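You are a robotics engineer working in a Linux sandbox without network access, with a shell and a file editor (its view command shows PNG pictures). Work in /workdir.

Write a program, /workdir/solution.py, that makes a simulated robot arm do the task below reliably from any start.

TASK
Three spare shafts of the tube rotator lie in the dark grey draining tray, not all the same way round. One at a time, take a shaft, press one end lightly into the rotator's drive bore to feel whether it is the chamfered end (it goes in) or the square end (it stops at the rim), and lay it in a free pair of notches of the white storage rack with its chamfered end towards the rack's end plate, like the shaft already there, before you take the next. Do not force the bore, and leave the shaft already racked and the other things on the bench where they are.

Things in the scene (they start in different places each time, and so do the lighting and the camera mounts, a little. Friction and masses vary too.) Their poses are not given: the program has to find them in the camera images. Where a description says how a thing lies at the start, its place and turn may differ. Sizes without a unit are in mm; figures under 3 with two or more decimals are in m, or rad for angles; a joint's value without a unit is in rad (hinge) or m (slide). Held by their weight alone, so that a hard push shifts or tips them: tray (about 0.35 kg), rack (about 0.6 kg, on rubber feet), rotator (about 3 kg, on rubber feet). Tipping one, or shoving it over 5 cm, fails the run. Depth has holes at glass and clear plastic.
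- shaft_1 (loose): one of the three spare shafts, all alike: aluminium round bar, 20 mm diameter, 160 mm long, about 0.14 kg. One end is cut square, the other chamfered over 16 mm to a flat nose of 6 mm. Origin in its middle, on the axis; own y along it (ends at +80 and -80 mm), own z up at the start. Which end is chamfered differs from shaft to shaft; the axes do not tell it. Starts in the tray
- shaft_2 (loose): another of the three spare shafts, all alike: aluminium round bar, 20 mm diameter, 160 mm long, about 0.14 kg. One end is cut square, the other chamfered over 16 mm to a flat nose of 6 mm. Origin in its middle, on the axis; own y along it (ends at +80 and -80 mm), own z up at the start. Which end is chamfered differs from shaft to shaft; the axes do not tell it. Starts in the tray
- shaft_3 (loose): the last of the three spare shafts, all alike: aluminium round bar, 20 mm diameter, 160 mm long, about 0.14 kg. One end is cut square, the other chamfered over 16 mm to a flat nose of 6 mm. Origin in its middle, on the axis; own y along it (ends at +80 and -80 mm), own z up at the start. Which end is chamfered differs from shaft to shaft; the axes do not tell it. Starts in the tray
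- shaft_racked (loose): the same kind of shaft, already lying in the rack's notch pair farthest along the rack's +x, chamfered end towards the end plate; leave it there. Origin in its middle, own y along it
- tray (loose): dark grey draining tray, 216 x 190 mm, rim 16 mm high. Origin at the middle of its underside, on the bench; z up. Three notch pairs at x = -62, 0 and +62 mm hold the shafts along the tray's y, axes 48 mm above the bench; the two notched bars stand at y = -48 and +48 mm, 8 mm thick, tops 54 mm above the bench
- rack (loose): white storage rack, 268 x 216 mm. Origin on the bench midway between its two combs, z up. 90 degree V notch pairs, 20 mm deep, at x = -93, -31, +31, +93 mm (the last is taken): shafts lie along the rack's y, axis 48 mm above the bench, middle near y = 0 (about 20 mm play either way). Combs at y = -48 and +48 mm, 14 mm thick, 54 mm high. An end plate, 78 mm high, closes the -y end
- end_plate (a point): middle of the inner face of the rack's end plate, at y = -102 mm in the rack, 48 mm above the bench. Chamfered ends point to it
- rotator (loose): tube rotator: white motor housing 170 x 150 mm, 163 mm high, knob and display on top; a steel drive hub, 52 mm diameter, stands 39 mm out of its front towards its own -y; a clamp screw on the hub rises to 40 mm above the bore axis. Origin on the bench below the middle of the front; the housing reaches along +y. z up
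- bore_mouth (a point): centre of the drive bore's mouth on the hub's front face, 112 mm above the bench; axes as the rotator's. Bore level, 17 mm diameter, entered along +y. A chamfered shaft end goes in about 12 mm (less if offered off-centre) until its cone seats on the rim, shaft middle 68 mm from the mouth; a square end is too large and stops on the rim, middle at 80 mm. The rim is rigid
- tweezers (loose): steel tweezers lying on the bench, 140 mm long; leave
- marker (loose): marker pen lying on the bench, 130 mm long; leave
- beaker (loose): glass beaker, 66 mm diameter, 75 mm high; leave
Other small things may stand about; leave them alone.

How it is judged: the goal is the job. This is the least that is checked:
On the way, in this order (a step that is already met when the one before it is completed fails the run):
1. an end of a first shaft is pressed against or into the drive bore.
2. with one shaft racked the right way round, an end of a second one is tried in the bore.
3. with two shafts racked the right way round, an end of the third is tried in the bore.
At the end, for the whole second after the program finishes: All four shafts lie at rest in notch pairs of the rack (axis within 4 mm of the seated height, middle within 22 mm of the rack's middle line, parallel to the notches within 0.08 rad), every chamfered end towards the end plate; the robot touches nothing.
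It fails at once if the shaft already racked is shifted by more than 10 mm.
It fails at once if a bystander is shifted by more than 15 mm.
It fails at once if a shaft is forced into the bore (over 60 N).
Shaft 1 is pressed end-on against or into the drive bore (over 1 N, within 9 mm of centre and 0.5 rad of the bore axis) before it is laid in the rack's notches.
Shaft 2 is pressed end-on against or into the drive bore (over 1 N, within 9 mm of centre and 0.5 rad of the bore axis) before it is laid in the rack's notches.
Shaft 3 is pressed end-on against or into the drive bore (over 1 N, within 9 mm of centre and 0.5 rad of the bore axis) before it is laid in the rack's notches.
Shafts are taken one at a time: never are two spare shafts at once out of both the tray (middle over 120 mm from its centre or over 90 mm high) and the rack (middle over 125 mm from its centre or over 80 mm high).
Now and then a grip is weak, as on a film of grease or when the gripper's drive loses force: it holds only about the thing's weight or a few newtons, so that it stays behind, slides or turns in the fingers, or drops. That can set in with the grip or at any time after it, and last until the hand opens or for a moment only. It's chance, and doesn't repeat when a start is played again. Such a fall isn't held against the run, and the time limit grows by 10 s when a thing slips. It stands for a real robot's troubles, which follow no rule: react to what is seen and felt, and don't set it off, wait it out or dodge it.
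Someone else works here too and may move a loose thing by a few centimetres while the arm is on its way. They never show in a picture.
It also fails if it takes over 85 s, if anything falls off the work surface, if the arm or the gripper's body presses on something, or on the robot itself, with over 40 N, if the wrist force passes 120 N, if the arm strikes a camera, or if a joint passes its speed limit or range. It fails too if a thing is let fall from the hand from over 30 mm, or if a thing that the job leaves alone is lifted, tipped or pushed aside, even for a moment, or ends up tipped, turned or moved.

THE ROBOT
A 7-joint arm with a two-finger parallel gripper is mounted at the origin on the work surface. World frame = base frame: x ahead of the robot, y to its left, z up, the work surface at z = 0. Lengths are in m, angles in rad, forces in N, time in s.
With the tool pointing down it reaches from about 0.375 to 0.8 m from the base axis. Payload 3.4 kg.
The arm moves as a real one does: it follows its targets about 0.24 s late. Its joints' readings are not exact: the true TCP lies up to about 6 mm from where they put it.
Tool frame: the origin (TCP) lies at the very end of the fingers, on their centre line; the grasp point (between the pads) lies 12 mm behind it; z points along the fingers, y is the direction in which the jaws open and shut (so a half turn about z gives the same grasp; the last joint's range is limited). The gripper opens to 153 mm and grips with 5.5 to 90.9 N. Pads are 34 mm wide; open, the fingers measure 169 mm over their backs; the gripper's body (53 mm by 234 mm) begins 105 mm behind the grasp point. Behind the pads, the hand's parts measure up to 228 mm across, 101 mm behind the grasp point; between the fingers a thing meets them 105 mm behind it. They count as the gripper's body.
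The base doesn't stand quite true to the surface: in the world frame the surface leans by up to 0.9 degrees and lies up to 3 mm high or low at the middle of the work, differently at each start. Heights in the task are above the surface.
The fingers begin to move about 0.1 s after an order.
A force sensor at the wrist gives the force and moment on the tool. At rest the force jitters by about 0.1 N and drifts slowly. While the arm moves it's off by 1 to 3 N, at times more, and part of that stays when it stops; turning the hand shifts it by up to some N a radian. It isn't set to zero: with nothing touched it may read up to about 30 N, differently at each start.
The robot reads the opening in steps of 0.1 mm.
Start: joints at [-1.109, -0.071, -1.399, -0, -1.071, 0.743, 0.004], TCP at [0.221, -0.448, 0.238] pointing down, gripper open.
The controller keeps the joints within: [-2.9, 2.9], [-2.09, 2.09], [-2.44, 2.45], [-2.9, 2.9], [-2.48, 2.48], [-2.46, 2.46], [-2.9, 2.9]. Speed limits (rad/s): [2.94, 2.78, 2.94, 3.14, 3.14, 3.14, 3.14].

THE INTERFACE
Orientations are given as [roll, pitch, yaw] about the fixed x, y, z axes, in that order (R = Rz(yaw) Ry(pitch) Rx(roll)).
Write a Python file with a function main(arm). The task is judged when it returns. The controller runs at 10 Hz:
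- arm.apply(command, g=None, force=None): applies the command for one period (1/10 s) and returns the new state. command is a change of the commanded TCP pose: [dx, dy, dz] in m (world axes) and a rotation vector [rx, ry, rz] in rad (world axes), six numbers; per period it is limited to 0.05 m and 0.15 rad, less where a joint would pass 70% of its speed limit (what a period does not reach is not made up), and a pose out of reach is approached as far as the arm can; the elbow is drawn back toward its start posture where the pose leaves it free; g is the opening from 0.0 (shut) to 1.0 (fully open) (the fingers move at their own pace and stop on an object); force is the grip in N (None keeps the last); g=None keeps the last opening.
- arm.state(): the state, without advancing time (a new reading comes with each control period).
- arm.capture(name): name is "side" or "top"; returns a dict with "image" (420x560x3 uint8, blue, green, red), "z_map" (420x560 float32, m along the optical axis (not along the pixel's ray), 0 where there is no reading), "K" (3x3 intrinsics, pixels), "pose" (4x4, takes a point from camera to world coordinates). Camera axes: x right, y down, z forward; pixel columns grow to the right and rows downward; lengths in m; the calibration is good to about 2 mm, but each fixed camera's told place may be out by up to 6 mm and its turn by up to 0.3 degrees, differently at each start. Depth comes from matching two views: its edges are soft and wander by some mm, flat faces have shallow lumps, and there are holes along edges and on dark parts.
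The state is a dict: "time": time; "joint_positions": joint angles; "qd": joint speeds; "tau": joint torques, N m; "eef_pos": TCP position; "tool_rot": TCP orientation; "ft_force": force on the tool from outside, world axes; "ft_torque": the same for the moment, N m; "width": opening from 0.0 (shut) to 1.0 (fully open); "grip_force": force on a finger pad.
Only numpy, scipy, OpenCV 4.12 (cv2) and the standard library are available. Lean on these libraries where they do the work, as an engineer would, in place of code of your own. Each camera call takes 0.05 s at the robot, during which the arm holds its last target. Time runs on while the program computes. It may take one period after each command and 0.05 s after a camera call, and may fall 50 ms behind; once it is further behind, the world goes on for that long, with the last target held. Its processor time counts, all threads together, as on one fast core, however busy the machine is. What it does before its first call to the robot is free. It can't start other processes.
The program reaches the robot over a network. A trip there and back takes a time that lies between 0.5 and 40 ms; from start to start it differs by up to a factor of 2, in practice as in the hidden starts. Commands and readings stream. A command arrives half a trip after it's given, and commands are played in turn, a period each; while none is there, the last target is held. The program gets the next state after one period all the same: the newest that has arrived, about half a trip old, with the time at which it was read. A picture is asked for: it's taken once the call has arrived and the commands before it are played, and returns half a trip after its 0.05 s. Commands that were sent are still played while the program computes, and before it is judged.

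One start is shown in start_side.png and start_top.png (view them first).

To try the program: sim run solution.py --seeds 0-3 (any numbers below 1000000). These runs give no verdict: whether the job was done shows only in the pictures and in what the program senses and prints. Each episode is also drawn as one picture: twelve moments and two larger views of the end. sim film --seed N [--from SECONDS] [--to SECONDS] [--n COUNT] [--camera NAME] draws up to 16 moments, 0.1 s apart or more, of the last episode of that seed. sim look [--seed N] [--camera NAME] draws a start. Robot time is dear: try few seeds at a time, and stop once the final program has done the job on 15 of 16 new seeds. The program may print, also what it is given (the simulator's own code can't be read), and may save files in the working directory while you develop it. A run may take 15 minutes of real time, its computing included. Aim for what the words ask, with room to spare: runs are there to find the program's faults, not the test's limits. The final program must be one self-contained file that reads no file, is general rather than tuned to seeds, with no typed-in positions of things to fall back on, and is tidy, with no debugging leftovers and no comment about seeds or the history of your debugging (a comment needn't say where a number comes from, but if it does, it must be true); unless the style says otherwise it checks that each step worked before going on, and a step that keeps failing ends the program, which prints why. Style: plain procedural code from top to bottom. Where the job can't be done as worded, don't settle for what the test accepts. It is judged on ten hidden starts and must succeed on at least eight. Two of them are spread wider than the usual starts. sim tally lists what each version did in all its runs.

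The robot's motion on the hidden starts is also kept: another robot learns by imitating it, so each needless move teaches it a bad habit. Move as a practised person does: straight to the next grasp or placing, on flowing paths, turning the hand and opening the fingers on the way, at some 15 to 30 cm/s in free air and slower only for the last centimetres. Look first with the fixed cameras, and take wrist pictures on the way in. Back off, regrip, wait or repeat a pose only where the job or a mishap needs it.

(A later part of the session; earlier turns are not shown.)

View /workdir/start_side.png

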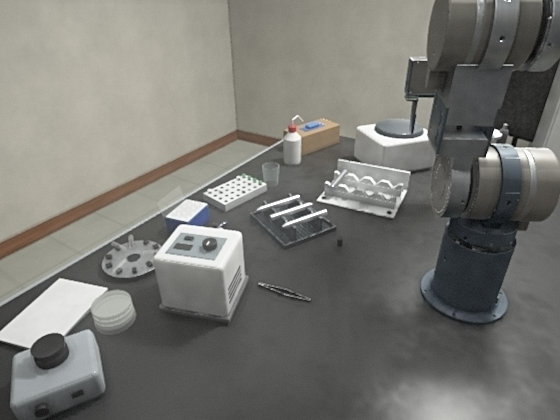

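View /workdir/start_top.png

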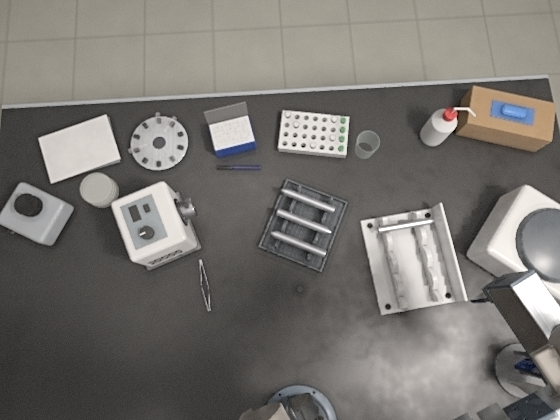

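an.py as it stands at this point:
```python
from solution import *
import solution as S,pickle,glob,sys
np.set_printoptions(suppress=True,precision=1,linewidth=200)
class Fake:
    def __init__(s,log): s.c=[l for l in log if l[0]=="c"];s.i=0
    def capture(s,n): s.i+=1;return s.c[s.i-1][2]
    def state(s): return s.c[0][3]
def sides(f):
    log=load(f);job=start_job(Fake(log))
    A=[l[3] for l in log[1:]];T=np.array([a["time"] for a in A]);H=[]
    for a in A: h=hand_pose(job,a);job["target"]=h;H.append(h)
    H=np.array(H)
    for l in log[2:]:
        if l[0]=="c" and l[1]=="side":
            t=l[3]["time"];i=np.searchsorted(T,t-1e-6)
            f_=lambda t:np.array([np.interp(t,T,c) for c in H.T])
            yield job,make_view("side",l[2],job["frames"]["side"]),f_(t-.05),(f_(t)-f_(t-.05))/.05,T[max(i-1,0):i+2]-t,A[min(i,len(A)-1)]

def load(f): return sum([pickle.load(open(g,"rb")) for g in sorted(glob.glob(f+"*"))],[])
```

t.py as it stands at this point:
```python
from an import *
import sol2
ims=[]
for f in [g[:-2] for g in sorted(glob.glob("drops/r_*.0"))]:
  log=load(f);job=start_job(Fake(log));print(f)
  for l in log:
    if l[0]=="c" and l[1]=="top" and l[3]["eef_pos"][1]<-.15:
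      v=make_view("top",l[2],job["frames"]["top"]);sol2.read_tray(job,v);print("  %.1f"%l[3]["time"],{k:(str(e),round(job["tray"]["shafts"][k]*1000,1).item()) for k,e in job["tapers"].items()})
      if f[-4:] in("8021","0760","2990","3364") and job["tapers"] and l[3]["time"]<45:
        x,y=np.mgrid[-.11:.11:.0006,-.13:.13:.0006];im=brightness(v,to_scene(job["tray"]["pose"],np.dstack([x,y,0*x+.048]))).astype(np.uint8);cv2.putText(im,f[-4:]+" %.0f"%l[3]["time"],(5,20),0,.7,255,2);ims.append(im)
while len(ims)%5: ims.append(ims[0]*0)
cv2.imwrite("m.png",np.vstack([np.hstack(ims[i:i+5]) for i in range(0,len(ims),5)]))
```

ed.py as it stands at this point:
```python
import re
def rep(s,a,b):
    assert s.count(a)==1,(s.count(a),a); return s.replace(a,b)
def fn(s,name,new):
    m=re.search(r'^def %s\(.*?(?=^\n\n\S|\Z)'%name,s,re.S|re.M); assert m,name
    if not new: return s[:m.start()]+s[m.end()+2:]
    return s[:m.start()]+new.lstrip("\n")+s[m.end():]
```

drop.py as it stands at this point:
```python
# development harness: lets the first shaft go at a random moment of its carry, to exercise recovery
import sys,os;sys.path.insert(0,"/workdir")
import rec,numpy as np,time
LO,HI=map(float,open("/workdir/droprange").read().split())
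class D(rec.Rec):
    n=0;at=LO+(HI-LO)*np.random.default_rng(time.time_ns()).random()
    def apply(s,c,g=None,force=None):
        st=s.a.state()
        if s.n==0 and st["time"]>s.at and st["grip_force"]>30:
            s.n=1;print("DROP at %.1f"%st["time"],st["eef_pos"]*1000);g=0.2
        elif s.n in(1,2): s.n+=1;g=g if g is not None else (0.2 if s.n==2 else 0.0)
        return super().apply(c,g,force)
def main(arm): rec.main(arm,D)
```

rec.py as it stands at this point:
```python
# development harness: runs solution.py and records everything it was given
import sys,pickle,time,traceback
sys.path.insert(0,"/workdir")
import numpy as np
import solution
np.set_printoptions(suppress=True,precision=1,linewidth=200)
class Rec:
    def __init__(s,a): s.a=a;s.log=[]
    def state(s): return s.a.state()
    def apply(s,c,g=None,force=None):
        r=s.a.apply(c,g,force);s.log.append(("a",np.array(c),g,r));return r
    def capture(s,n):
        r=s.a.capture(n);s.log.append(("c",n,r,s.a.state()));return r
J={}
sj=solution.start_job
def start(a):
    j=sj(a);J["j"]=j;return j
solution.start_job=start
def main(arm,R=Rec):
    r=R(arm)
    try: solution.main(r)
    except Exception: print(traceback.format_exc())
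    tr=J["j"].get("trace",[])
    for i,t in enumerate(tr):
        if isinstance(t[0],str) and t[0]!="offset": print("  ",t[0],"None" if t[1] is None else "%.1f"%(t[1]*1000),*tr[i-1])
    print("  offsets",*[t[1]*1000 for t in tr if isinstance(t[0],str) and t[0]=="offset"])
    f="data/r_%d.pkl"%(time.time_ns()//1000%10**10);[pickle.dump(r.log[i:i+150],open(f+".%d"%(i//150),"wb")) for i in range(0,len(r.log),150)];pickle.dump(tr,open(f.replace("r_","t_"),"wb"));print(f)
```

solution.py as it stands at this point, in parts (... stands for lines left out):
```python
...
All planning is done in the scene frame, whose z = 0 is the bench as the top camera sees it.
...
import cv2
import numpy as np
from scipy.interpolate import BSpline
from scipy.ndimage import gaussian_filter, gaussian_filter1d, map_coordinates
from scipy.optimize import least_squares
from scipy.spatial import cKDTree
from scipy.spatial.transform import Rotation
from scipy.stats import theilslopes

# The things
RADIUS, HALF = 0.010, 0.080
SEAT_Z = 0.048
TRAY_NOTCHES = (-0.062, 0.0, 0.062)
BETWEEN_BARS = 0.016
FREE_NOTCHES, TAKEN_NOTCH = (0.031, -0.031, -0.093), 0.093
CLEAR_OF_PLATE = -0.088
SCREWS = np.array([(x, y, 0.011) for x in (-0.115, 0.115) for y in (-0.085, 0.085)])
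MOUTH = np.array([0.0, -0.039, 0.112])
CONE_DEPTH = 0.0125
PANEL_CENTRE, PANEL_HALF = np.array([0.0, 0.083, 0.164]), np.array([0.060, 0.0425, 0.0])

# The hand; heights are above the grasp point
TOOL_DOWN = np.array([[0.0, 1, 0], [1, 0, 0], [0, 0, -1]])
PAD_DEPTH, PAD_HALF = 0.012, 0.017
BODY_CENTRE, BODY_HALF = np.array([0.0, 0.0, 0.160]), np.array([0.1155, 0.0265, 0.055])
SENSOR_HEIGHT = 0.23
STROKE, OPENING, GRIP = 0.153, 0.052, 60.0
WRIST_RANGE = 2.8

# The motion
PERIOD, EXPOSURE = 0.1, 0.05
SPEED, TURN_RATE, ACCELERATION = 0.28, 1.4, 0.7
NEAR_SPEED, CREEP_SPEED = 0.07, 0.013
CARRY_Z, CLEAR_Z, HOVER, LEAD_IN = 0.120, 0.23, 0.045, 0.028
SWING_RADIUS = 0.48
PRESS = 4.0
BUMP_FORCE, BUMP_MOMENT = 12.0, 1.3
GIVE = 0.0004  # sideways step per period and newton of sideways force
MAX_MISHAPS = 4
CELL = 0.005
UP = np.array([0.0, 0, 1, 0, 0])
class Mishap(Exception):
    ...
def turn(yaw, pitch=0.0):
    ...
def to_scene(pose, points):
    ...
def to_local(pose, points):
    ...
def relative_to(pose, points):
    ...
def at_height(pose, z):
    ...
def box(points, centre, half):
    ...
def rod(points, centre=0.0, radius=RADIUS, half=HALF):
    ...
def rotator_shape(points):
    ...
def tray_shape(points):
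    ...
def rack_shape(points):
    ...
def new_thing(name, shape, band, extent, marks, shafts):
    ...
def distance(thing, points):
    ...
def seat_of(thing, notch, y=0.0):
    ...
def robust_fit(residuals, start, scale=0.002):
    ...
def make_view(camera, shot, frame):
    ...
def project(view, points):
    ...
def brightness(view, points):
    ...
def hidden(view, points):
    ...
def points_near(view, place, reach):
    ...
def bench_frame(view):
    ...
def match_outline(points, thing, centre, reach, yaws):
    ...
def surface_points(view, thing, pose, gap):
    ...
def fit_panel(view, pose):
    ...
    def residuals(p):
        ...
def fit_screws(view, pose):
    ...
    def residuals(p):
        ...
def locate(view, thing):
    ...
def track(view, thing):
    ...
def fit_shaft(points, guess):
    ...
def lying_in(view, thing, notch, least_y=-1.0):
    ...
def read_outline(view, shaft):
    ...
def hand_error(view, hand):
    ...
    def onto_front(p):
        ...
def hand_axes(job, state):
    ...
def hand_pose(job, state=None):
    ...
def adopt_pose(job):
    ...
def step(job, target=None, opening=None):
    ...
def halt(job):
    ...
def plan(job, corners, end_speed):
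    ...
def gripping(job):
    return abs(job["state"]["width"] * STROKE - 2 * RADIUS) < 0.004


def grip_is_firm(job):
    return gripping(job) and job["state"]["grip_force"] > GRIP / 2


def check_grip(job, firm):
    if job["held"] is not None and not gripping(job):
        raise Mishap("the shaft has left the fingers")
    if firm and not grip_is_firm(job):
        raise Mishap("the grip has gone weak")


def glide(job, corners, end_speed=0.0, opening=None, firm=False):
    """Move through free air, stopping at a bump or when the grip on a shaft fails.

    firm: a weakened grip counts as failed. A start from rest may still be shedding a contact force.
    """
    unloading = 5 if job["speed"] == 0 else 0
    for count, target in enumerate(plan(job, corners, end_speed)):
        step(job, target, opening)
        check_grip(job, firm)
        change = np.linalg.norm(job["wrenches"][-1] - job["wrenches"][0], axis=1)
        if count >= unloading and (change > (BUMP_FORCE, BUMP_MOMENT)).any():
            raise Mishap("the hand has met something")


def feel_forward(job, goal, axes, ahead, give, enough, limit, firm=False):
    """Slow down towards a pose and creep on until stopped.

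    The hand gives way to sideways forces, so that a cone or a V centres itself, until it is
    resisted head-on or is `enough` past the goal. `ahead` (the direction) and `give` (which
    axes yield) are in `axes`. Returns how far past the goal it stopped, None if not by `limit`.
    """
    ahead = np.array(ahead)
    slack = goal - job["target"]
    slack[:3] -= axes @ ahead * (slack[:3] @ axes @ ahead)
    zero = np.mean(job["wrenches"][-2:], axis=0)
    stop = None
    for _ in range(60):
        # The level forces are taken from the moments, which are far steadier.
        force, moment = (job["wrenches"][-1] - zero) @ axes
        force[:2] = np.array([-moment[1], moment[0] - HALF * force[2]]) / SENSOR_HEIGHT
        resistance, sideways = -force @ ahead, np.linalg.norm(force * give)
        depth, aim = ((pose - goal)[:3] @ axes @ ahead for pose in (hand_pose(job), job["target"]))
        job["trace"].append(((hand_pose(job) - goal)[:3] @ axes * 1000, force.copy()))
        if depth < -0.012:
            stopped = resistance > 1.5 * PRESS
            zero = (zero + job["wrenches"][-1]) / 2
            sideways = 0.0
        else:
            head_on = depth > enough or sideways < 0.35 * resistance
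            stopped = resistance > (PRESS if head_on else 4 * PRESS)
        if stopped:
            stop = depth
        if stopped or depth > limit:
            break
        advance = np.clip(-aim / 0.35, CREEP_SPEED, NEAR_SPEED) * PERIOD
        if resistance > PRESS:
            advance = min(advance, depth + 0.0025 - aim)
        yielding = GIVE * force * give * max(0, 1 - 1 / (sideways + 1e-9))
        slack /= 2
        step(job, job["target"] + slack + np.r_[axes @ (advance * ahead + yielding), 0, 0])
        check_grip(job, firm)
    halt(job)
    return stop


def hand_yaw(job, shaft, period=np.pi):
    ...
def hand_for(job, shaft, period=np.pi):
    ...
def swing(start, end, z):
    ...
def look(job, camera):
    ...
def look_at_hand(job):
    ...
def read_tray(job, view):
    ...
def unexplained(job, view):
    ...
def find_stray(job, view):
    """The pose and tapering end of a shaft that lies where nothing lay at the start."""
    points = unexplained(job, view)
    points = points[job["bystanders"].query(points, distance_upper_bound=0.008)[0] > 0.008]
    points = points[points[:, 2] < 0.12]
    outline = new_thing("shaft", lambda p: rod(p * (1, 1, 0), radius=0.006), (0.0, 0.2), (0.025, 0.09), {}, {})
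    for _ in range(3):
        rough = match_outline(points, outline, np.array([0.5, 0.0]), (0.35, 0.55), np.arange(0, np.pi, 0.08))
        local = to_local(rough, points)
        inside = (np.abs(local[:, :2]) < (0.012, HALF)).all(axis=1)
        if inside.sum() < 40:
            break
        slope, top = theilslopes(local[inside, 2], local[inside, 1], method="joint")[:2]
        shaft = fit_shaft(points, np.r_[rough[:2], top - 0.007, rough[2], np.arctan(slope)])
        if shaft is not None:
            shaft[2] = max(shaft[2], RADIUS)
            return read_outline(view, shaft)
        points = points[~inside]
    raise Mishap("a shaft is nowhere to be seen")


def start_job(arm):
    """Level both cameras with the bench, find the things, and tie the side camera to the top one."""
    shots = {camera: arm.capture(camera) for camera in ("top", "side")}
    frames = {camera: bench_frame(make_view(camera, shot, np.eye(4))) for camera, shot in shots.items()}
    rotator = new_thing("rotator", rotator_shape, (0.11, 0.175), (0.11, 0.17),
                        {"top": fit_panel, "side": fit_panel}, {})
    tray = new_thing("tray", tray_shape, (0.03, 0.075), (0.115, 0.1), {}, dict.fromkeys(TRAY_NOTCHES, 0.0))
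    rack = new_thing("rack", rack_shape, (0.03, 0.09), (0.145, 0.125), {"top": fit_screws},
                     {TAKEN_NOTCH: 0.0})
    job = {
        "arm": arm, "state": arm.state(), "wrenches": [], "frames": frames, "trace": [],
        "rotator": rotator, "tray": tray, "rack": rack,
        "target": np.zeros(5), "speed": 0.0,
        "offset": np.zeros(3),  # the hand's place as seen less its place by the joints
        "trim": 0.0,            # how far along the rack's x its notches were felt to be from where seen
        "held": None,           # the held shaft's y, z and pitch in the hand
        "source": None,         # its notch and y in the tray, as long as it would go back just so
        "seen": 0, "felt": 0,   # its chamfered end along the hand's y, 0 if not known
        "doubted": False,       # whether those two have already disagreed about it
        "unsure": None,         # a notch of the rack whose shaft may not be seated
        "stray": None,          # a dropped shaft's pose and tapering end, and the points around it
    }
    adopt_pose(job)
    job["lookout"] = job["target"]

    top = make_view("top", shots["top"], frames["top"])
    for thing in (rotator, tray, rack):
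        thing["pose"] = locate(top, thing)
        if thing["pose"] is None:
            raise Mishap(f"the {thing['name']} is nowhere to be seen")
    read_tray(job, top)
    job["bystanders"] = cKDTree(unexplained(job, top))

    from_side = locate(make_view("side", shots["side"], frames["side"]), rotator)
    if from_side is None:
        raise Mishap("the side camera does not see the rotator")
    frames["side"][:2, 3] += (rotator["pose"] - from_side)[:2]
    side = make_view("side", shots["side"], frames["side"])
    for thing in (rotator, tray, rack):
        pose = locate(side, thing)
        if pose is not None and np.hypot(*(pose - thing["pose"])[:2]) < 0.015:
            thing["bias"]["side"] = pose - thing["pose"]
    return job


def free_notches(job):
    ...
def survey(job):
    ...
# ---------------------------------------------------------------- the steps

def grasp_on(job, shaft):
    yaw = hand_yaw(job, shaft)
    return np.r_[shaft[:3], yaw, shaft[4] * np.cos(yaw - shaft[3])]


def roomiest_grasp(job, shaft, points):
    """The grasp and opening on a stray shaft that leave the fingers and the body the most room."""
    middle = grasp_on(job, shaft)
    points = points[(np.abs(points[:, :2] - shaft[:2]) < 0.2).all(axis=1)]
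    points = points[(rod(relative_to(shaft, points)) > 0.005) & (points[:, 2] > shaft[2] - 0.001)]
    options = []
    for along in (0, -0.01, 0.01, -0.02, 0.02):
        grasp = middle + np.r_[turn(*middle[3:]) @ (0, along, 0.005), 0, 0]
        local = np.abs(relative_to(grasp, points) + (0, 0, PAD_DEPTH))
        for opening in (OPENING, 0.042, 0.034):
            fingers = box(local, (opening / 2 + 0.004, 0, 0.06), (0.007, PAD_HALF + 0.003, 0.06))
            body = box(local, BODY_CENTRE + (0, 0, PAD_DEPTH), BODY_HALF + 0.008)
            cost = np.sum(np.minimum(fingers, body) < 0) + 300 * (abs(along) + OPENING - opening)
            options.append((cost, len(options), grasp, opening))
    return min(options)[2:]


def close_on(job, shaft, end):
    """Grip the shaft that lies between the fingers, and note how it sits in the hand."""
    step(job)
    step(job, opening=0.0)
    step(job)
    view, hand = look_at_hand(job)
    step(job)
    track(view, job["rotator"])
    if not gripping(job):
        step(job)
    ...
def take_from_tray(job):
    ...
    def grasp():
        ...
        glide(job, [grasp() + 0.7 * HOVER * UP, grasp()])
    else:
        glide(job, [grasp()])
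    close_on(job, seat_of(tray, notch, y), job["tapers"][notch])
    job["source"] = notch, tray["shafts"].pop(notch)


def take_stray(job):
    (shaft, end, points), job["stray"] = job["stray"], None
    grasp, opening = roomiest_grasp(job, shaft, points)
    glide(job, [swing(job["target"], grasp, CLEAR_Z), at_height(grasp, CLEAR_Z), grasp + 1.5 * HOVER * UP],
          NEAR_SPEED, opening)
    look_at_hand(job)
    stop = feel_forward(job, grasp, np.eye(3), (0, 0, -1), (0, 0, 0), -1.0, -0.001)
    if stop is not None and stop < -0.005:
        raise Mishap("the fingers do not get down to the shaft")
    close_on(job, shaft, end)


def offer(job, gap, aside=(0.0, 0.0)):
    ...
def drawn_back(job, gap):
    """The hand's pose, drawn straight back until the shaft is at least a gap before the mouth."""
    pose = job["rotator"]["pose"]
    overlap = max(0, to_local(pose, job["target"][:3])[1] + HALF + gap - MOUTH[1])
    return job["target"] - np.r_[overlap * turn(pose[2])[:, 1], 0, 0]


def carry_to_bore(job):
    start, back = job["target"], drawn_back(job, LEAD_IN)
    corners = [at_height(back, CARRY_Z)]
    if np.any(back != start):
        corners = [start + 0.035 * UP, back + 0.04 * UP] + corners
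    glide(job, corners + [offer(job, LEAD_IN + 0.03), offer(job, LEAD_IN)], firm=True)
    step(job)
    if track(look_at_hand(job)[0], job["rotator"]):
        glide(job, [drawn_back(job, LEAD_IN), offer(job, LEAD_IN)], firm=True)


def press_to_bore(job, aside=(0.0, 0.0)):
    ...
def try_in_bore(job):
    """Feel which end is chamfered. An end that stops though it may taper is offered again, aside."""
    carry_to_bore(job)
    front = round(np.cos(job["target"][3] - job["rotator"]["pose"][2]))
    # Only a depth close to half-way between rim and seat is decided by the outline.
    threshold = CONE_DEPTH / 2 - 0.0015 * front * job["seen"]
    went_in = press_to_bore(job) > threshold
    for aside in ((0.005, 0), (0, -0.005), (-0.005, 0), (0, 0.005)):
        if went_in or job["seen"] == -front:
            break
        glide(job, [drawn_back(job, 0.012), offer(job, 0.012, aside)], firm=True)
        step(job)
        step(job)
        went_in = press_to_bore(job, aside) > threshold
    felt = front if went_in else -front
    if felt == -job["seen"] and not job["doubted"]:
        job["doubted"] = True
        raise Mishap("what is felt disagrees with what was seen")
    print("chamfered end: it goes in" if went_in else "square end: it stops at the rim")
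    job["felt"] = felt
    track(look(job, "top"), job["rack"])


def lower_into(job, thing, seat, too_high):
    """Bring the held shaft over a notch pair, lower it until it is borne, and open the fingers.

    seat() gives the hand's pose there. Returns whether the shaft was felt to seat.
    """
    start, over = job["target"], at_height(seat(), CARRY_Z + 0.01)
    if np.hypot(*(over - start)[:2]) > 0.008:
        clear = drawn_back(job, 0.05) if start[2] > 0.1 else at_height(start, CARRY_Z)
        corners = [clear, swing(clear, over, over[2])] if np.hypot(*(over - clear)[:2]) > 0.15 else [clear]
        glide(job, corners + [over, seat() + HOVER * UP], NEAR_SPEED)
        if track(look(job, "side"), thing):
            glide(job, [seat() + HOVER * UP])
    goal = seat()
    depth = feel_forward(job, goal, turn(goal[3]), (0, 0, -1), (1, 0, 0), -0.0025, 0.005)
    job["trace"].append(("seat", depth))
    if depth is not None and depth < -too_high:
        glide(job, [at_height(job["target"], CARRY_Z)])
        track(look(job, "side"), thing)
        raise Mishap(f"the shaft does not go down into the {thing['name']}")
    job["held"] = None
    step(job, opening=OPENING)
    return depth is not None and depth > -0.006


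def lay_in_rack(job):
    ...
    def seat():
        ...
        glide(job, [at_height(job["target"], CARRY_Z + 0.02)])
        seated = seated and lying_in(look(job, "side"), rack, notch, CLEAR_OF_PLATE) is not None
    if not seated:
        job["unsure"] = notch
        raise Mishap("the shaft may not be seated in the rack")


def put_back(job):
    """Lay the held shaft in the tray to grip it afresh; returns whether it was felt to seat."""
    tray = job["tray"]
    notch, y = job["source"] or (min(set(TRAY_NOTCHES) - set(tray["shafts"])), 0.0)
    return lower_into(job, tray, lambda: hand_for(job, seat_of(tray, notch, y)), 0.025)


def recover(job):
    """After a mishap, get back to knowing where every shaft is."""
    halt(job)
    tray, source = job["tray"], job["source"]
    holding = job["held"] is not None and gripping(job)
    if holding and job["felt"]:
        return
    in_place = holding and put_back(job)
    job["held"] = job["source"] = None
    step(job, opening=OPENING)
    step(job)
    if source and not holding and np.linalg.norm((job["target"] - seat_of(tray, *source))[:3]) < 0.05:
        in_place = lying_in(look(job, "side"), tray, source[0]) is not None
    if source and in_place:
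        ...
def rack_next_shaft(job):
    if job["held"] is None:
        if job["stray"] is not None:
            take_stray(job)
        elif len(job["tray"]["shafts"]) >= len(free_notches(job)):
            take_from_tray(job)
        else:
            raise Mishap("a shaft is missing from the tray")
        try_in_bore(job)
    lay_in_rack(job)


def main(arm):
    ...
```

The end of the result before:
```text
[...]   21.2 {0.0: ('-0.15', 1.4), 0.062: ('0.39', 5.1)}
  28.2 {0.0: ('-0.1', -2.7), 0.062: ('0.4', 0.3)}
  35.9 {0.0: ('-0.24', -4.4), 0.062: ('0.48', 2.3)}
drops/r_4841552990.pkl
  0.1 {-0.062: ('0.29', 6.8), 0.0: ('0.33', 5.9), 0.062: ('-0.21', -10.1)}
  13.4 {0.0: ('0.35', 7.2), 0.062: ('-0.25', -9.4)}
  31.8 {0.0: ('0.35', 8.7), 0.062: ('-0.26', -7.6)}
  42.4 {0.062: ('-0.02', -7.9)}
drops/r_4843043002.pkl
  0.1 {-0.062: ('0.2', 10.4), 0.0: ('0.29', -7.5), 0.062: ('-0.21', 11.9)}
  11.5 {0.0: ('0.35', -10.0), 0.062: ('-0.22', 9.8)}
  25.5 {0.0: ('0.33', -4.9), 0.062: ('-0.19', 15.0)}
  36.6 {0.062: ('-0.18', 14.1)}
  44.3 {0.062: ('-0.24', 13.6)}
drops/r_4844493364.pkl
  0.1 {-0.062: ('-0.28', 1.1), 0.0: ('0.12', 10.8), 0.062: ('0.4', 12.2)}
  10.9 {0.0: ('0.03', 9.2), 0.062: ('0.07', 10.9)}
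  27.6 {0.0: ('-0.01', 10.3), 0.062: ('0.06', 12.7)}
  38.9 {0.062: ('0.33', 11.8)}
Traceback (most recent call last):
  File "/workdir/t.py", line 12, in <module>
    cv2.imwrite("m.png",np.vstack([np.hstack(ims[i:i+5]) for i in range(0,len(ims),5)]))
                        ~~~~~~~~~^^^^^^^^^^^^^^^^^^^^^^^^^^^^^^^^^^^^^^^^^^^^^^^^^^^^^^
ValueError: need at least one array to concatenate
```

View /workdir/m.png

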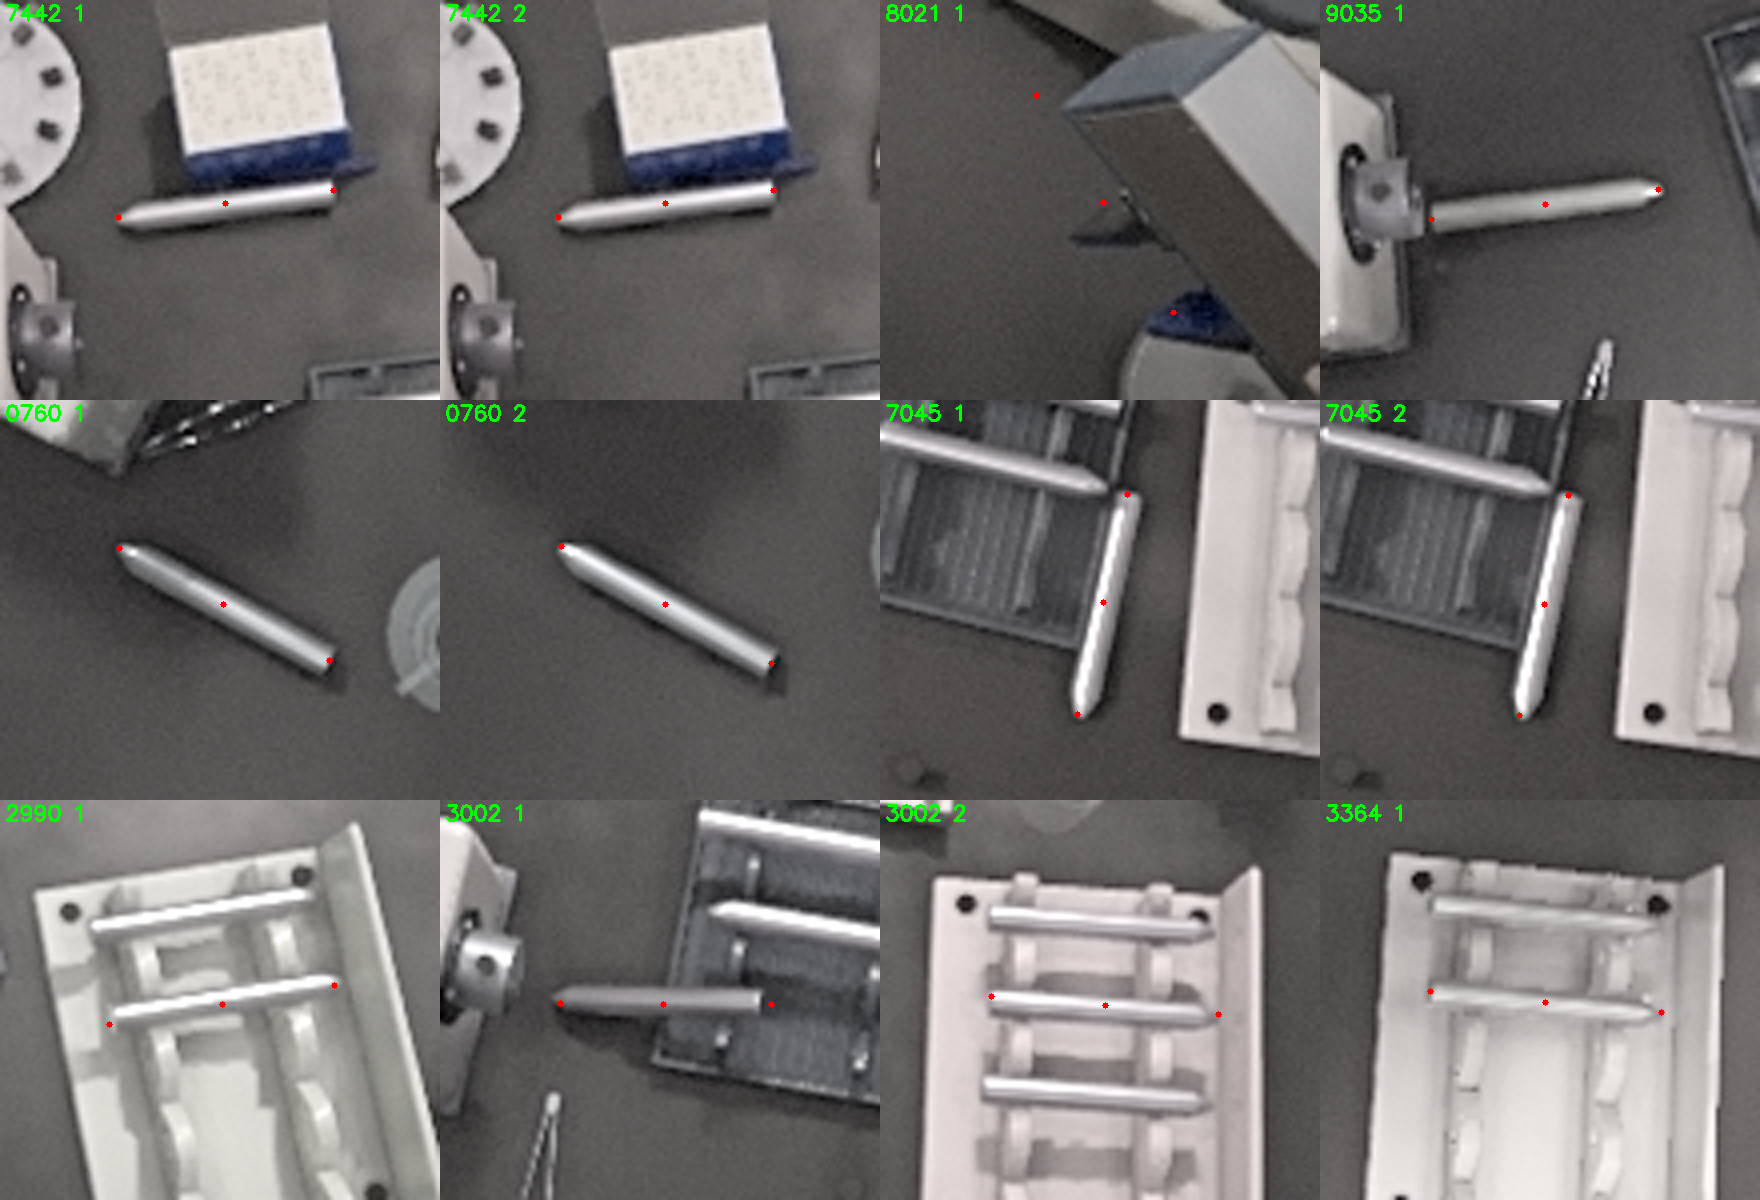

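```bash
cd /workdir; cat > t.py <<'E'
from an import *
data=[]
def add(v,job,gt):
    read_tray(job,v)
    for x,y in job["tray"]["shafts"].items():
        p,_=read_outline(v,seat_of(job["tray"],x,y))
        xs, ys = np.arange(-16, 17) * 0.001, np.arange(-90, 91) * 0.001
        g=np.dstack(np.meshgrid(xs, ys, [0.0], indexing="ij"))
        st=brightness(v,g@turn(*p[3:]).T+p[:3]);data.append(st[:,::gt[x]])
for f in [g[:-2] for g in sorted(glob.glob("drops/r_*.0"))]:
  log=load(f);job=start_job(Fake(log));gt=dict(job["tapers"])
  for l in log:
    if l[0]=="c" and l[1]=="top" and l[3]["eef_pos"][1]<-.15: add(make_view("top",l[2],job["frames"]["top"]),job,gt)
for s in range(16):
    d=pickle.load(open(f"data/s{s}.pkl","rb"));job=start_job(Fake([("c",n,d[n],d["s"]) for n in("top","side")]));gt=dict(job["tapers"])
    for n in("top","top2"):add(make_view("top",d[n],job["frames"]["top"]),job,gt)
pickle.dump(data,open("strips.pkl","wb"))
E
python3 t.py; cat > t2.py <<'E'
import pickle,numpy as np,cv2
D=pickle.load(open("strips.pkl","rb"));print(len(D))
def sc(st,floor,a,b,lo,hi,r0=18,r1=45):
    body=slice(35,146);st=np.maximum(st-np.median(st[[0,1,-2,-1]][:,body]),1e-3);o=[]
    for s in(st[:,10:171],st[:,10:171][:,::-1]):
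        cr=s[9:-9].max(0);ref=np.maximum(cr,floor*np.median(cr[r0:r1]))
        w=np.clip(s/ref*a-b,.001,1)[3:-3].sum(0);o.append(w[lo:hi].mean()/np.median(w[r0:r1]))
    return o[0]-o[1]
R=[]
for floor in(0,.7,.85,1):
 for a,b in((2.5,.6),(4,1),(2,.6),(3,1.2),(1.4,.3)):
  for lo,hi in((4,9),(2,7),(3,7),(2,9),(1,5)):
   for r in((18,45),(17,28)):
    v=np.array([sc(s,floor,a,b,lo,hi,*r) for s in D]);R.append((round(np.sort(v)[:4].mean()/v.mean(),2),floor,a,b,lo,hi,r,np.sort(v)[:6].round(2),v.mean().round(2)))
for r in sorted(R,key=lambda r:-r[0])[:10]+R[:1]:print(r)
v=np.array([sc(s,0,2.5,.6,4,9) for s in D]);cv2.imwrite("m.png",cv2.resize(np.vstack([D[i] for i in np.argsort(v)[:10]]),None,fx=4,fy=4).astype(np.uint8))
E
python3 t2.py
```

View /workdir/m.png

```text
170
(np.float32(0.42), 1, 2.5, 0.6, 4, 9, (17, 28), array([0.11, 0.16, 0.2 , 0.2 , 0.21, 0.21], dtype=float32), np.float32(0.39))
(np.float32(0.4), 0.85, 1.4, 0.3, 4, 9, (17, 28), array([0.08, 0.17, 0.17, 0.18, 0.18, 0.18], dtype=float32), np.float32(0.37))
(np.float32(0.4), 1, 2.5, 0.6, 3, 7, (17, 28), array([0.11, 0.17, 0.21, 0.23, 0.26, 0.26], dtype=float32), np.float32(0.45))
(np.float32(0.4), 1, 2.5, 0.6, 2, 9, (17, 28), array([0.1 , 0.16, 0.21, 0.22, 0.23, 0.23], dtype=float32), np.float32(0.42))
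(np.float32(0.4), 1, 4, 1, 4, 9, (17, 28), array([0.12, 0.15, 0.16, 0.18, 0.18, 0.2 ], dtype=float32), np.float32(0.38))
(np.float32(0.39), 0.85, 2, 0.6, 3, 7, (17, 28), array([0.09, 0.18, 0.19, 0.2 , 0.21, 0.21], dtype=float32), np.float32(0.42))
(np.float32(0.38), 0.85, 1.4, 0.3, 2, 9, (17, 28), array([0.06, 0.17, 0.18, 0.2 , 0.2 , 0.21], dtype=float32), np.float32(0.4))
(np.float32(0.38), 1, 4, 1, 2, 7, (17, 28), array([0.1 , 0.15, 0.21, 0.22, 0.22, 0.23], dtype=float32), np.float32(0.44))
(np.float32(0.38), 1, 4, 1, 3, 7, (17, 28), array([0.12, 0.15, 0.18, 0.21, 0.23, 0.24], dtype=float32), np.float32(0.43))
(np.float32(0.38), 1, 4, 1, 2, 9, (17, 28), array([0.11, 0.15, 0.18, 0.19, 0.2 , 0.21], dtype=float32), np.float32(0.41))
(np.float32(-0.05), 0, 2.5, 0.6, 4, 9, (18, 45), array([-0.11, -0.01,  0.02,  0.03,  0.04,  0.05], dtype=float32), np.float32(0.3))
```

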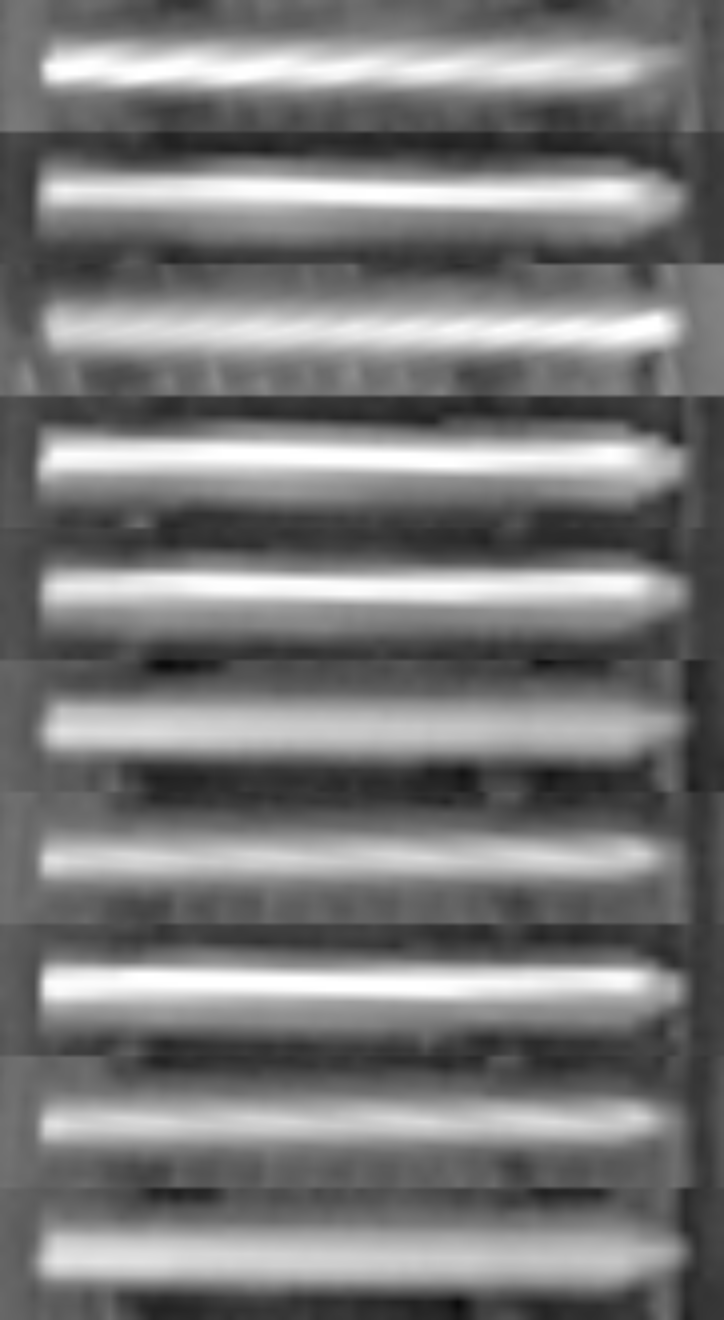

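```bash
cd /workdir; python3 - <<'E'
from ed import *
s=open('solution.py').read()
s=re.sub(r'^ *job\["trace"\].*\n','',s,flags=re.M)
s=rep(s,' "trace": [],','')
s=fn(s,"read_outline",'''
def coverage(strip, least=0.0):
    """How much of each pixel of a strip the shaft covers, judged by the brightest of its column."""
    return np.clip(2.5 * strip / np.maximum(strip.max(axis=0), least) - 0.6, 0.001, 1)


def end_width(strip):
    """The shaft's width near the strip's first column, as a share of its width past any chamfer."""
    tip, stem = slice(4, 9), slice(17, 28)
    widths = coverage(strip, np.median(strip[:, stem].max(axis=0))).sum(axis=0)
    return widths[tip].mean() / np.median(widths[stem])


def read_outline(view, shaft):
    """Refine a shaft's pose on its outline against a dark ground, and see which end tapers.

    Returns the pose and that end: +1 or -1 along its y, 0 if it is unclear.
    """
    xs, ys = np.arange(-16, 17) * 0.001, np.arange(-110, 111) * 0.001
    grid = np.dstack(np.meshgrid(xs, ys, [0.0], indexing="ij"))
    body, length = np.abs(ys) < 0.055, round(2000 * HALF)
    pose = shaft
    for _ in range(2):
        points = grid @ turn(*pose[3:]).T + pose[:3]
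        strip = brightness(view, points)
        ground = np.median(strip[[0, 1, -2, -1]][:, body])
        strip = np.maximum(strip[3:-3] - ground, 1e-3)
        crest = strip[6:-6].max(axis=0)
        if np.median(crest[body]) < 0.4 * ground or hidden(view, points[len(xs) // 2, 25:-25]).any():
            return shaft, 0
        cover = coverage(strip[:, body])
        slant, dx = np.polyfit(ys[body], xs[3:-3] @ cover / cover.sum(axis=0), 1)
        rise = gaussian_filter1d(np.minimum(crest, np.median(crest[body])), 2, order=1)
        first = np.argmax(rise[:-length] - rise[length:])
        dy = ys[first] + HALF
        pose = pose + np.r_[turn(*pose[3:]) @ (dx + slant * dy, dy, 0), -slant, 0]
    strip = strip[:, first:first + length + 1]
    taper = end_width(strip) - end_width(strip[:, ::-1])
    return pose, int(np.sign(taper)) if abs(taper) > 0.07 else 0
''')
s=rep(s,"if inside.sum() < 40:","if inside.sum() < 130:")
s=rep(s,'''            shaft[2] = max(shaft[2], RADIUS)
''','''            if shaft[2] < RADIUS + 0.003 and abs(shaft[4]) < 0.06:
                shaft[[2, 4]] = RADIUS, 0.0
''')
s=fn(s,"roomiest_grasp",'''
def roomiest_grasp(job, shaft, points):
    """The grasp and opening on a stray shaft that leave the fingers and the body the most room."""
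    # The tray's rim is too thin to show well in the depth map.
    run = np.linspace(-1, 1, 200)
    rim = np.vstack([np.c_[x, y, np.ones(len(run))] for side in (-1, 1)
                     for x, y in ((run, np.full(len(run), side)), (np.full(len(run), side), run))])
    points = points[(np.abs(points[:, :2] - shaft[:2]) < 0.2).all(axis=1)]
    points = points[(rod(relative_to(shaft, points)) > 0.005) & (points[:, 2] > shaft[2] - 0.001)]
    points = np.vstack([points, to_scene(job["tray"]["pose"], rim * TRAY_RIM)])
    middle = grasp_on(job, shaft)
    options = []
    for along in (0, -0.01, 0.01, -0.02, 0.02, -0.053, 0.053, -0.063, 0.063):
        grasp = middle + np.r_[turn(*middle[3:]) @ (0, along, 0.005), 0, 0]
        local = relative_to(grasp, points)
        cost = np.sum(box(local, BODY_CENTRE, BODY_HALF) < 0.008) + 300 * abs(along)
        cost += 30 * sum(np.linalg.norm(grasp[:3] - tried) < 0.012 for tried in job["tried"])
        for opening in (OPENING, 0.042, 0.034):
            swept = box(local, (0, 0, 0.06 - PAD_DEPTH), (opening / 2 + 0.011, PAD_HALF + 0.003, 0.06))
            options.append((cost + np.sum(swept < 0) + 300 * (OPENING - opening), grasp, opening))
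    return min(options, key=lambda option: option[0])[1:]
''')
s=rep(s,"BETWEEN_BARS = 0.016\n","TRAY_RIM = np.array([0.107, 0.094, 0.016])\nBETWEEN_BARS, BEYOND_BARS = 0.016, 0.074  # y in the tray at which the fingers clear its bars\n")
s=rep(s,"CLEAR_OF_PLATE = -0.088\n","CLEAR_OF_PLATE = -0.088  # y in the rack up to which the end plate blurs the depth map\n")
s=fn(s,"take_stray",'''
def held_by_end(job):
    return abs(job["held"][0]) > 0.03


def take_stray(job):
    (shaft, end, points), job["stray"] = job["stray"], None
    grasp, opening = roomiest_grasp(job, shaft, points)
    job["tried"].append(grasp[:3])
    glide(job, [swing(job["target"], grasp, CLEAR_Z), at_height(grasp, CLEAR_Z), grasp + 1.3 * HOVER * UP],
          WARY_SPEED, opening)
    look_at_hand(job)
    stop = feel_forward(job, grasp, np.eye(3), (0, 0, -1), (0, 0, 0), -1.0, -0.001, WARY_SPEED)
    if stop is not None and stop < -0.005:
        raise Mishap("the fingers do not get down to the shaft")
    close_on(job, shaft, end)
    job["tried"] = []
    if held_by_end(job):
        raise Mishap("the shaft could only be had by its end and needs a fresh grip")
''')
s=rep(s,"NEAR_SPEED, CREEP_SPEED = 0.07, 0.013","NEAR_SPEED, WARY_SPEED, CREEP_SPEED = 0.07, 0.03, 0.013")
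s=rep(s,"enough, limit, firm=False):","enough, limit, speed=NEAR_SPEED, firm=False):")
s=rep(s,"np.clip(-aim / 0.35, CREEP_SPEED, NEAR_SPEED)","np.clip(-aim / 0.35, CREEP_SPEED, speed)")
s=rep(s,'''0, 0])
        check_grip(job, firm)
    halt(job)''','''0, 0])
        if firm:
            check_grip(job, firm)
        elif job["held"] is not None and not gripping(job):
            break
    halt(job)''')
s=rep(s,'''        "stray": None, ''','''        "tried": [],            # where grasps on a dropped shaft have failed
        "stray": None, ''')
s=fn(s,"carry_to_bore",'''
def way_out(job, gap):
    """Corners that bring the held shaft to carrying height, at least a gap before the mouth."""
    start, back = job["target"], drawn_back(job, gap)
    if start[2] > MOUTH[2] - 0.02:
        return [back]
    corners = [start + 0.035 * UP, back + 0.04 * UP] if np.any(back != start) else []
    return corners + [at_height(back, CARRY_Z)]


def carry_to_bore(job):
    glide(job, way_out(job, LEAD_IN) + [offer(job, LEAD_IN + 0.03), offer(job, LEAD_IN)], firm=True)
    step(job)
    if track(look_at_hand(job)[0], job["rotator"]):
        glide(job, [drawn_back(job, LEAD_IN), offer(job, LEAD_IN)], firm=True)
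''')
s=rep(s,'''        clear = drawn_back(job, 0.05) if start[2] > 0.1 else at_height(start, CARRY_Z)
        corners = [clear, swing(clear, over, over[2])] if np.hypot(*(over - clear)[:2]) > 0.15 else [clear]
''','''        corners = way_out(job, 0.05)
        if np.hypot(*(over - corners[-1])[:2]) > 0.15:
            corners.append(swing(corners[-1], over, over[2]))
''')
s=fn(s,"put_back",'''
def put_back(job):
    """Lay the held shaft in the tray to grip it afresh; returns whether it is known to be seated."""
    tray = job["tray"]
    notch, y = job["source"] or (min(set(TRAY_NOTCHES) - set(tray["shafts"])), 0.0)

    def seat():
        hand = hand_for(job, seat_of(tray, notch, y))
        if held_by_end(job):
            hand_y = to_local(tray["pose"], hand[:3])[1]
            hand[:3] += turn(tray["pose"][2])[:, 1] * (np.sign(hand_y) * BEYOND_BARS - hand_y)
        return hand

    still_there = np.linalg.norm((hand_pose(job) - seat())[:3]) < 0.003
    return still_there or lower_into(job, tray, seat, 0.025)
''')
open('solution.py','w').write(s)
r=open('rec.py').read()
r=r.replace("def main(arm,R=Rec):",'''ff=solution.feel_forward
def feel(job,goal,axes,ahead,*a,**k):
    d=ff(job,goal,axes,ahead,*a,**k)
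    print("   ","bore" if ahead[1] else "down","None" if d is None else "%.1f"%(d*1000),(solution.hand_pose(job)-goal)[:3]@axes*1000,"seen",job["seen"],"t %.1f"%job["state"]["time"]);return d
solution.feel_forward=feel
def main(arm,R=Rec):''').replace('''    print("  offsets"''','''    0 and print("  offsets"''').replace('pickle.dump(tr,open(f.replace("r_","t_"),"wb"));','')
open('rec.py','w').write(r)
E
cat > t.py <<'E'
from an import *
import solution
for f in ("4763357442","4823577045","4843043002","4784369035","4841552990"):
  log=load("drops/r_"+f+".pkl");job=start_job(Fake(log))
  l=[l for l in log[2:] if l[0]=="c" and l[1]=="top" and l[3]["eef_pos"][0]<.25][0]
  v=make_view("top",l[2],job["frames"]["top"]);track(v,job["rotator"]);read_tray(job,v);sh,e=find_stray(job,v);g,o=roomiest_grasp(job,sh,v["points"]);print(f,e,relative_to(sh,g[:3])*1000,o)
E
python3 t.py; echo 4.2 7.5 > droprange; sim run drop.py --seeds 30-33; echo 7.5 10.8 > droprange; sim run drop.py --seeds 34-37
```

```text
the rotator has been moved by 27 mm
4763357442 1 [-0. 53.  5.] 0.052
the rotator has been moved by 35 mm
4823577045 0 [ 0. 63.  5.] 0.052
the rotator has been moved by 32 mm
4843043002 -1 [-0. -0.  5.] 0.052
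the rotator has been moved by 27 mm
4784369035 -1 [0. 0. 5.] 0.052
4841552990 0 [-0. -0.  5.] 0.052
seed 30: ran (48.55 s, 0.42 s of it while the program computed)
  peaks (forces smoothed over 0.04 s; joint_speed as a share of its limit): {'wrist_N': 21.55, 'joint_speed': 0.56}
  printed:
    DROP at 6.4 [510.2 179.1  96.4]
    6.6 s: the shaft has left the fingers
        down None [ 0.2 -0.4 -0.4] seen 1 t 16.5
        bore 10.3 [-0.4 10.8  1.7] seen 1 t 20.8
    chamfered end: it goes in
        down -2.3 [5.9 1.2 1.9] seen 1 t 25.6
        bore -4.5 [-0.1 -4.4  0.5] seen 1 t 31.1
    square end: it stops at the rim
        down 0.6 [-0.3  0.5 -0.9] seen 1 t 35.1
        bore 7.4 [-1.1  7.5  0.2] seen -1 t 41.6
    chamfered end: it goes in
        down -0.7 [-0.7 -0.1  0.1] seen -1 t 46.1
    all three shafts are racked
    data/r_5054775828.pkl
seed 31: ran (51.1 s, 0.57 s of it while the program computed)
  peaks (forces smoothed over 0.04 s; joint_speed as a share of its limit): {'wrist_N': 25.94, 'joint_speed': 0.58}; upsets: ['rotator was moved 18 mm at 5.0 s']
  printed:
    the rotator has been moved by 19 mm
    DROP at 6.6 [667.3 226.1 102.5]
    6.8 s: the shaft has left the fingers
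        down None [ 0.1 -0.4 -1.4] seen 1 t 17.6
        bore 11.5 [-0.2 11.9  1. ] seen 1 t 21.9
    chamfered end: it goes in
        down -3.5 [3.8 1.1 3.4] seen 1 t 26.5
        bore 13.8 [-0.  14.1  0. ] seen -1 t 33.5
    chamfered end: it goes in
        down -2.2 [ 0.5 -0.5  2.1] seen -1 t 38.2
        bore 0.5 [-0.1  0.6  0.9] seen -1 t 44.4
    square end: it stops at the rim
        down -3.0 [-0.8 -0.2  2.9] seen -1 t 48.6
    all three shafts are racked
    data/r_5049899128.pkl
seed 32: ran (49.17 s, 0.46 s of it while the program computed)
  peaks (forces smoothed over 0.04 s; joint_speed as a share of its limit): {'wrist_N': 16.8, 'joint_speed': 0.57}
  printed:
    DROP at 4.9 [547.1 119.  108.5]
    5.1 s: the shaft has left the fingers
        down None [ 0.2 -0.4 -0.7] seen -1 t 15.8
        bore 1.9 [-0.   2.1  0.7] seen -1 t 19.3
    square end: it stops at the rim
        down -2.4 [-1.4  0.   1.8] seen -1 t 23.6
        bore 7.8 [ 1.9  7.8 -1.8] seen 1 t 30.6
    chamfered end: it goes in
        down -2.1 [0.7 0.5 1. ] seen 1 t 35.1
        bore 8.7 [ 0.8  8.8 -1.1] seen -1 t 42.1
    chamfered end: it goes in
        down -2.0 [-0.6 -0.5  1.1] seen -1 t 46.7
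    all three shafts are racked
    data/r_5056282404.pkl
seed 33: ran (68.21 s, 0.72 s of it while the program computed)
  peaks (forces smoothed over 0.04 s; joint_speed as a share of its limit): {'wrist_N': 38.54, 'joint_speed': 0.56}; upsets: ['rotator was moved 18 mm at 4.7 s']
  printed:
    the rotator has been moved by 18 mm
    DROP at 6.7 [414.4 143.4  98.7]
        bore 1.6 [-0.8  1.7 -0.1] seen -1 t 6.8
    square end: it stops at the rim
    7.0 s: the shaft has left the fingers
        down -6.1 [0.4 0.1 5.9] seen -1 t 16.3
    16.3 s: the fingers do not get down to the shaft
        down -5.6 [0.3 0.  5.4] seen -1 t 25.9
    25.9 s: the fingers do not get down to the shaft
        down None [ 0.  -0.  -1.6] seen -1 t 35.8
        bore 0.8 [-0.9  0.9 -0.2] seen -1 t 39.4
    square end: it stops at the rim
        down -1.6 [-1.1 -0.3  0.8] seen -1 t 43.1
        bore 13.9 [-0.8 14.  -0.2] seen 1 t 49.8
    chamfered end: it goes in
        down 1.0 [ 1.1  0.2 -1.4] seen 1 t 54.7
        bore 13.1 [-0.4 13.4 -0. ] seen -1 t 61.5
    chamfered end: it goes in
        down 0.9 [ 0.7 -0.5 -1.1] seen -1 t 65.7
    all three shafts are racked
    data/r_5076480280.pkl
seed 30 drawn, picture: /workdir/pics/film_54_30.png
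seed 31 drawn, picture: /workdir/pics/film_54_31.png
seed 32 drawn, picture: /workdir/pics/film_54_32.png
seed 33 drawn, picture: /workdir/pics/film_54_33.png
4 run
seed 34: ran (37.56 s, 0.46 s of it while the program computed)
  peaks (forces smoothed over 0.04 s; joint_speed as a share of its limit): {'wrist_N': 12.99, 'joint_speed': 0.56}
  printed:
        bore -0.5 [-0.1 -0.4  0.7] seen -1 t 6.5
    square end: it stops at the rim
    DROP at 8.7 [ 580.7 -252.9  107. ]
        down None [-1.2  3.6 47.1] seen -1 t 9.1
    9.3 s: the shaft may not be seated in the rack
        bore 11.9 [-1.2 12.2  0.1] seen 1 t 19.4
    chamfered end: it goes in
        down -2.5 [1.7 0.7 2. ] seen 1 t 23.8
        bore 11.8 [-1.3 12.2  0.4] seen -1 t 30.7
    chamfered end: it goes in
        down -2.3 [-1.7 -0.6  1.3] seen -1 t 35.0
    all three shafts are racked
    data/r_5123125347.pkl
seed 35: ran (45.24 s, 0.87 s of it while the program computed)
  peaks (forces smoothed over 0.04 s; joint_speed as a share of its limit): {'wrist_N': 29.54, 'joint_speed': 0.55}; upsets: ['rotator was moved 22 mm at 4.6 s']
  printed:
    the rotator has been moved by 22 mm
        bore 10.2 [ 1.5 11.1 -0.4] seen 1 t 7.8
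    chamfered end: it goes in
    DROP at 8.9 [517.5  73.6 109.4]
    9.1 s: the shaft has left the fingers
        down -7.4 [ 0.6 -0.5  6.8] seen 1 t 17.5
    17.5 s: the fingers do not get down to the shaft
        down -20.7 [ 1.9 -0.2 20. ] seen 1 t 25.6
    25.6 s: the fingers do not get down to the shaft
        down -7.1 [ 0.2 -0.6  6.1] seen 1 t 34.3
    34.3 s: the fingers do not get down to the shaft
        down None [ 0.1 -0.4 -1.6] seen 1 t 43.4
    43.8 s: the shaft could only be had by its end and needs a fresh grip
    giving up: this step keeps failing
    data/r_5129772903.pkl
seed 36: ran (68.91 s, 0.58 s of it while the program computed)
  peaks (forces smoothed over 0.04 s; joint_speed as a share of its limit): {'wrist_N': 24.71, 'joint_speed': 0.61}
  printed:
        bore 9.4 [1.1 9.4 0.1] seen 1 t 7.3
    chamfered end: it goes in
    DROP at 9.7 [ 476.1 -223.4  119.6]
    9.9 s: the shaft has left the fingers
        down None [ 0.1 -0.4 -1.2] seen 1 t 18.0
        bore -6.8 [-0.5 -6.3  0.6] seen 1 t 21.7
        bore -6.8 [ 0.  -6.6  0.7] seen 1 t 22.9
        bore -6.5 [ 0.1 -6.4  0.7] seen 1 t 24.1
        bore -6.8 [-0.1 -6.6  0.5] seen 1 t 25.2
        bore -6.8 [-0.2 -6.6  0.6] seen 1 t 26.4
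    26.4 s: what is felt disagrees with what was seen
        down 1.7 [ 0.4 -0.5 -2.1] seen 1 t 29.4
        bore -3.8 [-0.1 -3.7  0.7] seen -1 t 39.2
    square end: it stops at the rim
        down -2.0 [-0.9 -0.4  1. ] seen -1 t 43.2
    46.8 s: the grip has gone weak
        bore -4.8 [-0.1 -4.7  0.6] seen -1 t 50.3
    square end: it stops at the rim
        down 0.3 [-0.1 -0.5 -0.4] seen -1 t 54.5
        bore 9.1 [1.3 9.1 0.5] seen 1 t 61.8
    chamfered end: it goes in
        down 0.0 [ 0.2  0.6 -0.1] seen 1 t 66.4
    all three shafts are racked
    data/r_5148497506.pkl
seed 37: ran (52.65 s, 0.44 s of it while the program computed)
  peaks (forces smoothed over 0.04 s; joint_speed as a share of its limit): {'wrist_N': 19.42, 'joint_speed': 0.56}
  printed:
        bore 10.7 [ 2.7 11.  -3.6] seen 1 t 7.6
    chamfered end: it goes in
    DROP at 7.9 [557.6 199.5  93.8]
    8.1 s: the shaft has left the fingers
        down None [ 0.1 -0.4 -1.5] seen 1 t 18.3
        bore 12.5 [ 0.5 12.7  0.9] seen 1 t 22.7
    chamfered end: it goes in
        down -1.9 [4.  1.  1.9] seen 1 t 27.5
    30.6 s: the grip has gone weak
        bore -0.9 [-0.3 -0.9  0.4] seen 1 t 34.5
    square end: it stops at the rim
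        down -0.7 [-0.2  0.4  0.5] seen 1 t 38.6
        bore 12.6 [ 0.6 13.4 -0.9] seen -1 t 45.7
    chamfered end: it goes in
        down -0.7 [-0.4 -0.5  0.1] seen -1 t 50.2
    all three shafts are racked
    data/r_5138285083.pkl
seed 34 drawn, picture: /workdir/pics/film_58_34.png
seed 35 drawn, picture: /workdir/pics/film_58_35.png
seed 36 drawn, picture: /workdir/pics/film_58_36.png
seed 37 drawn, picture: /workdir/pics/film_58_37.png
4 run
```

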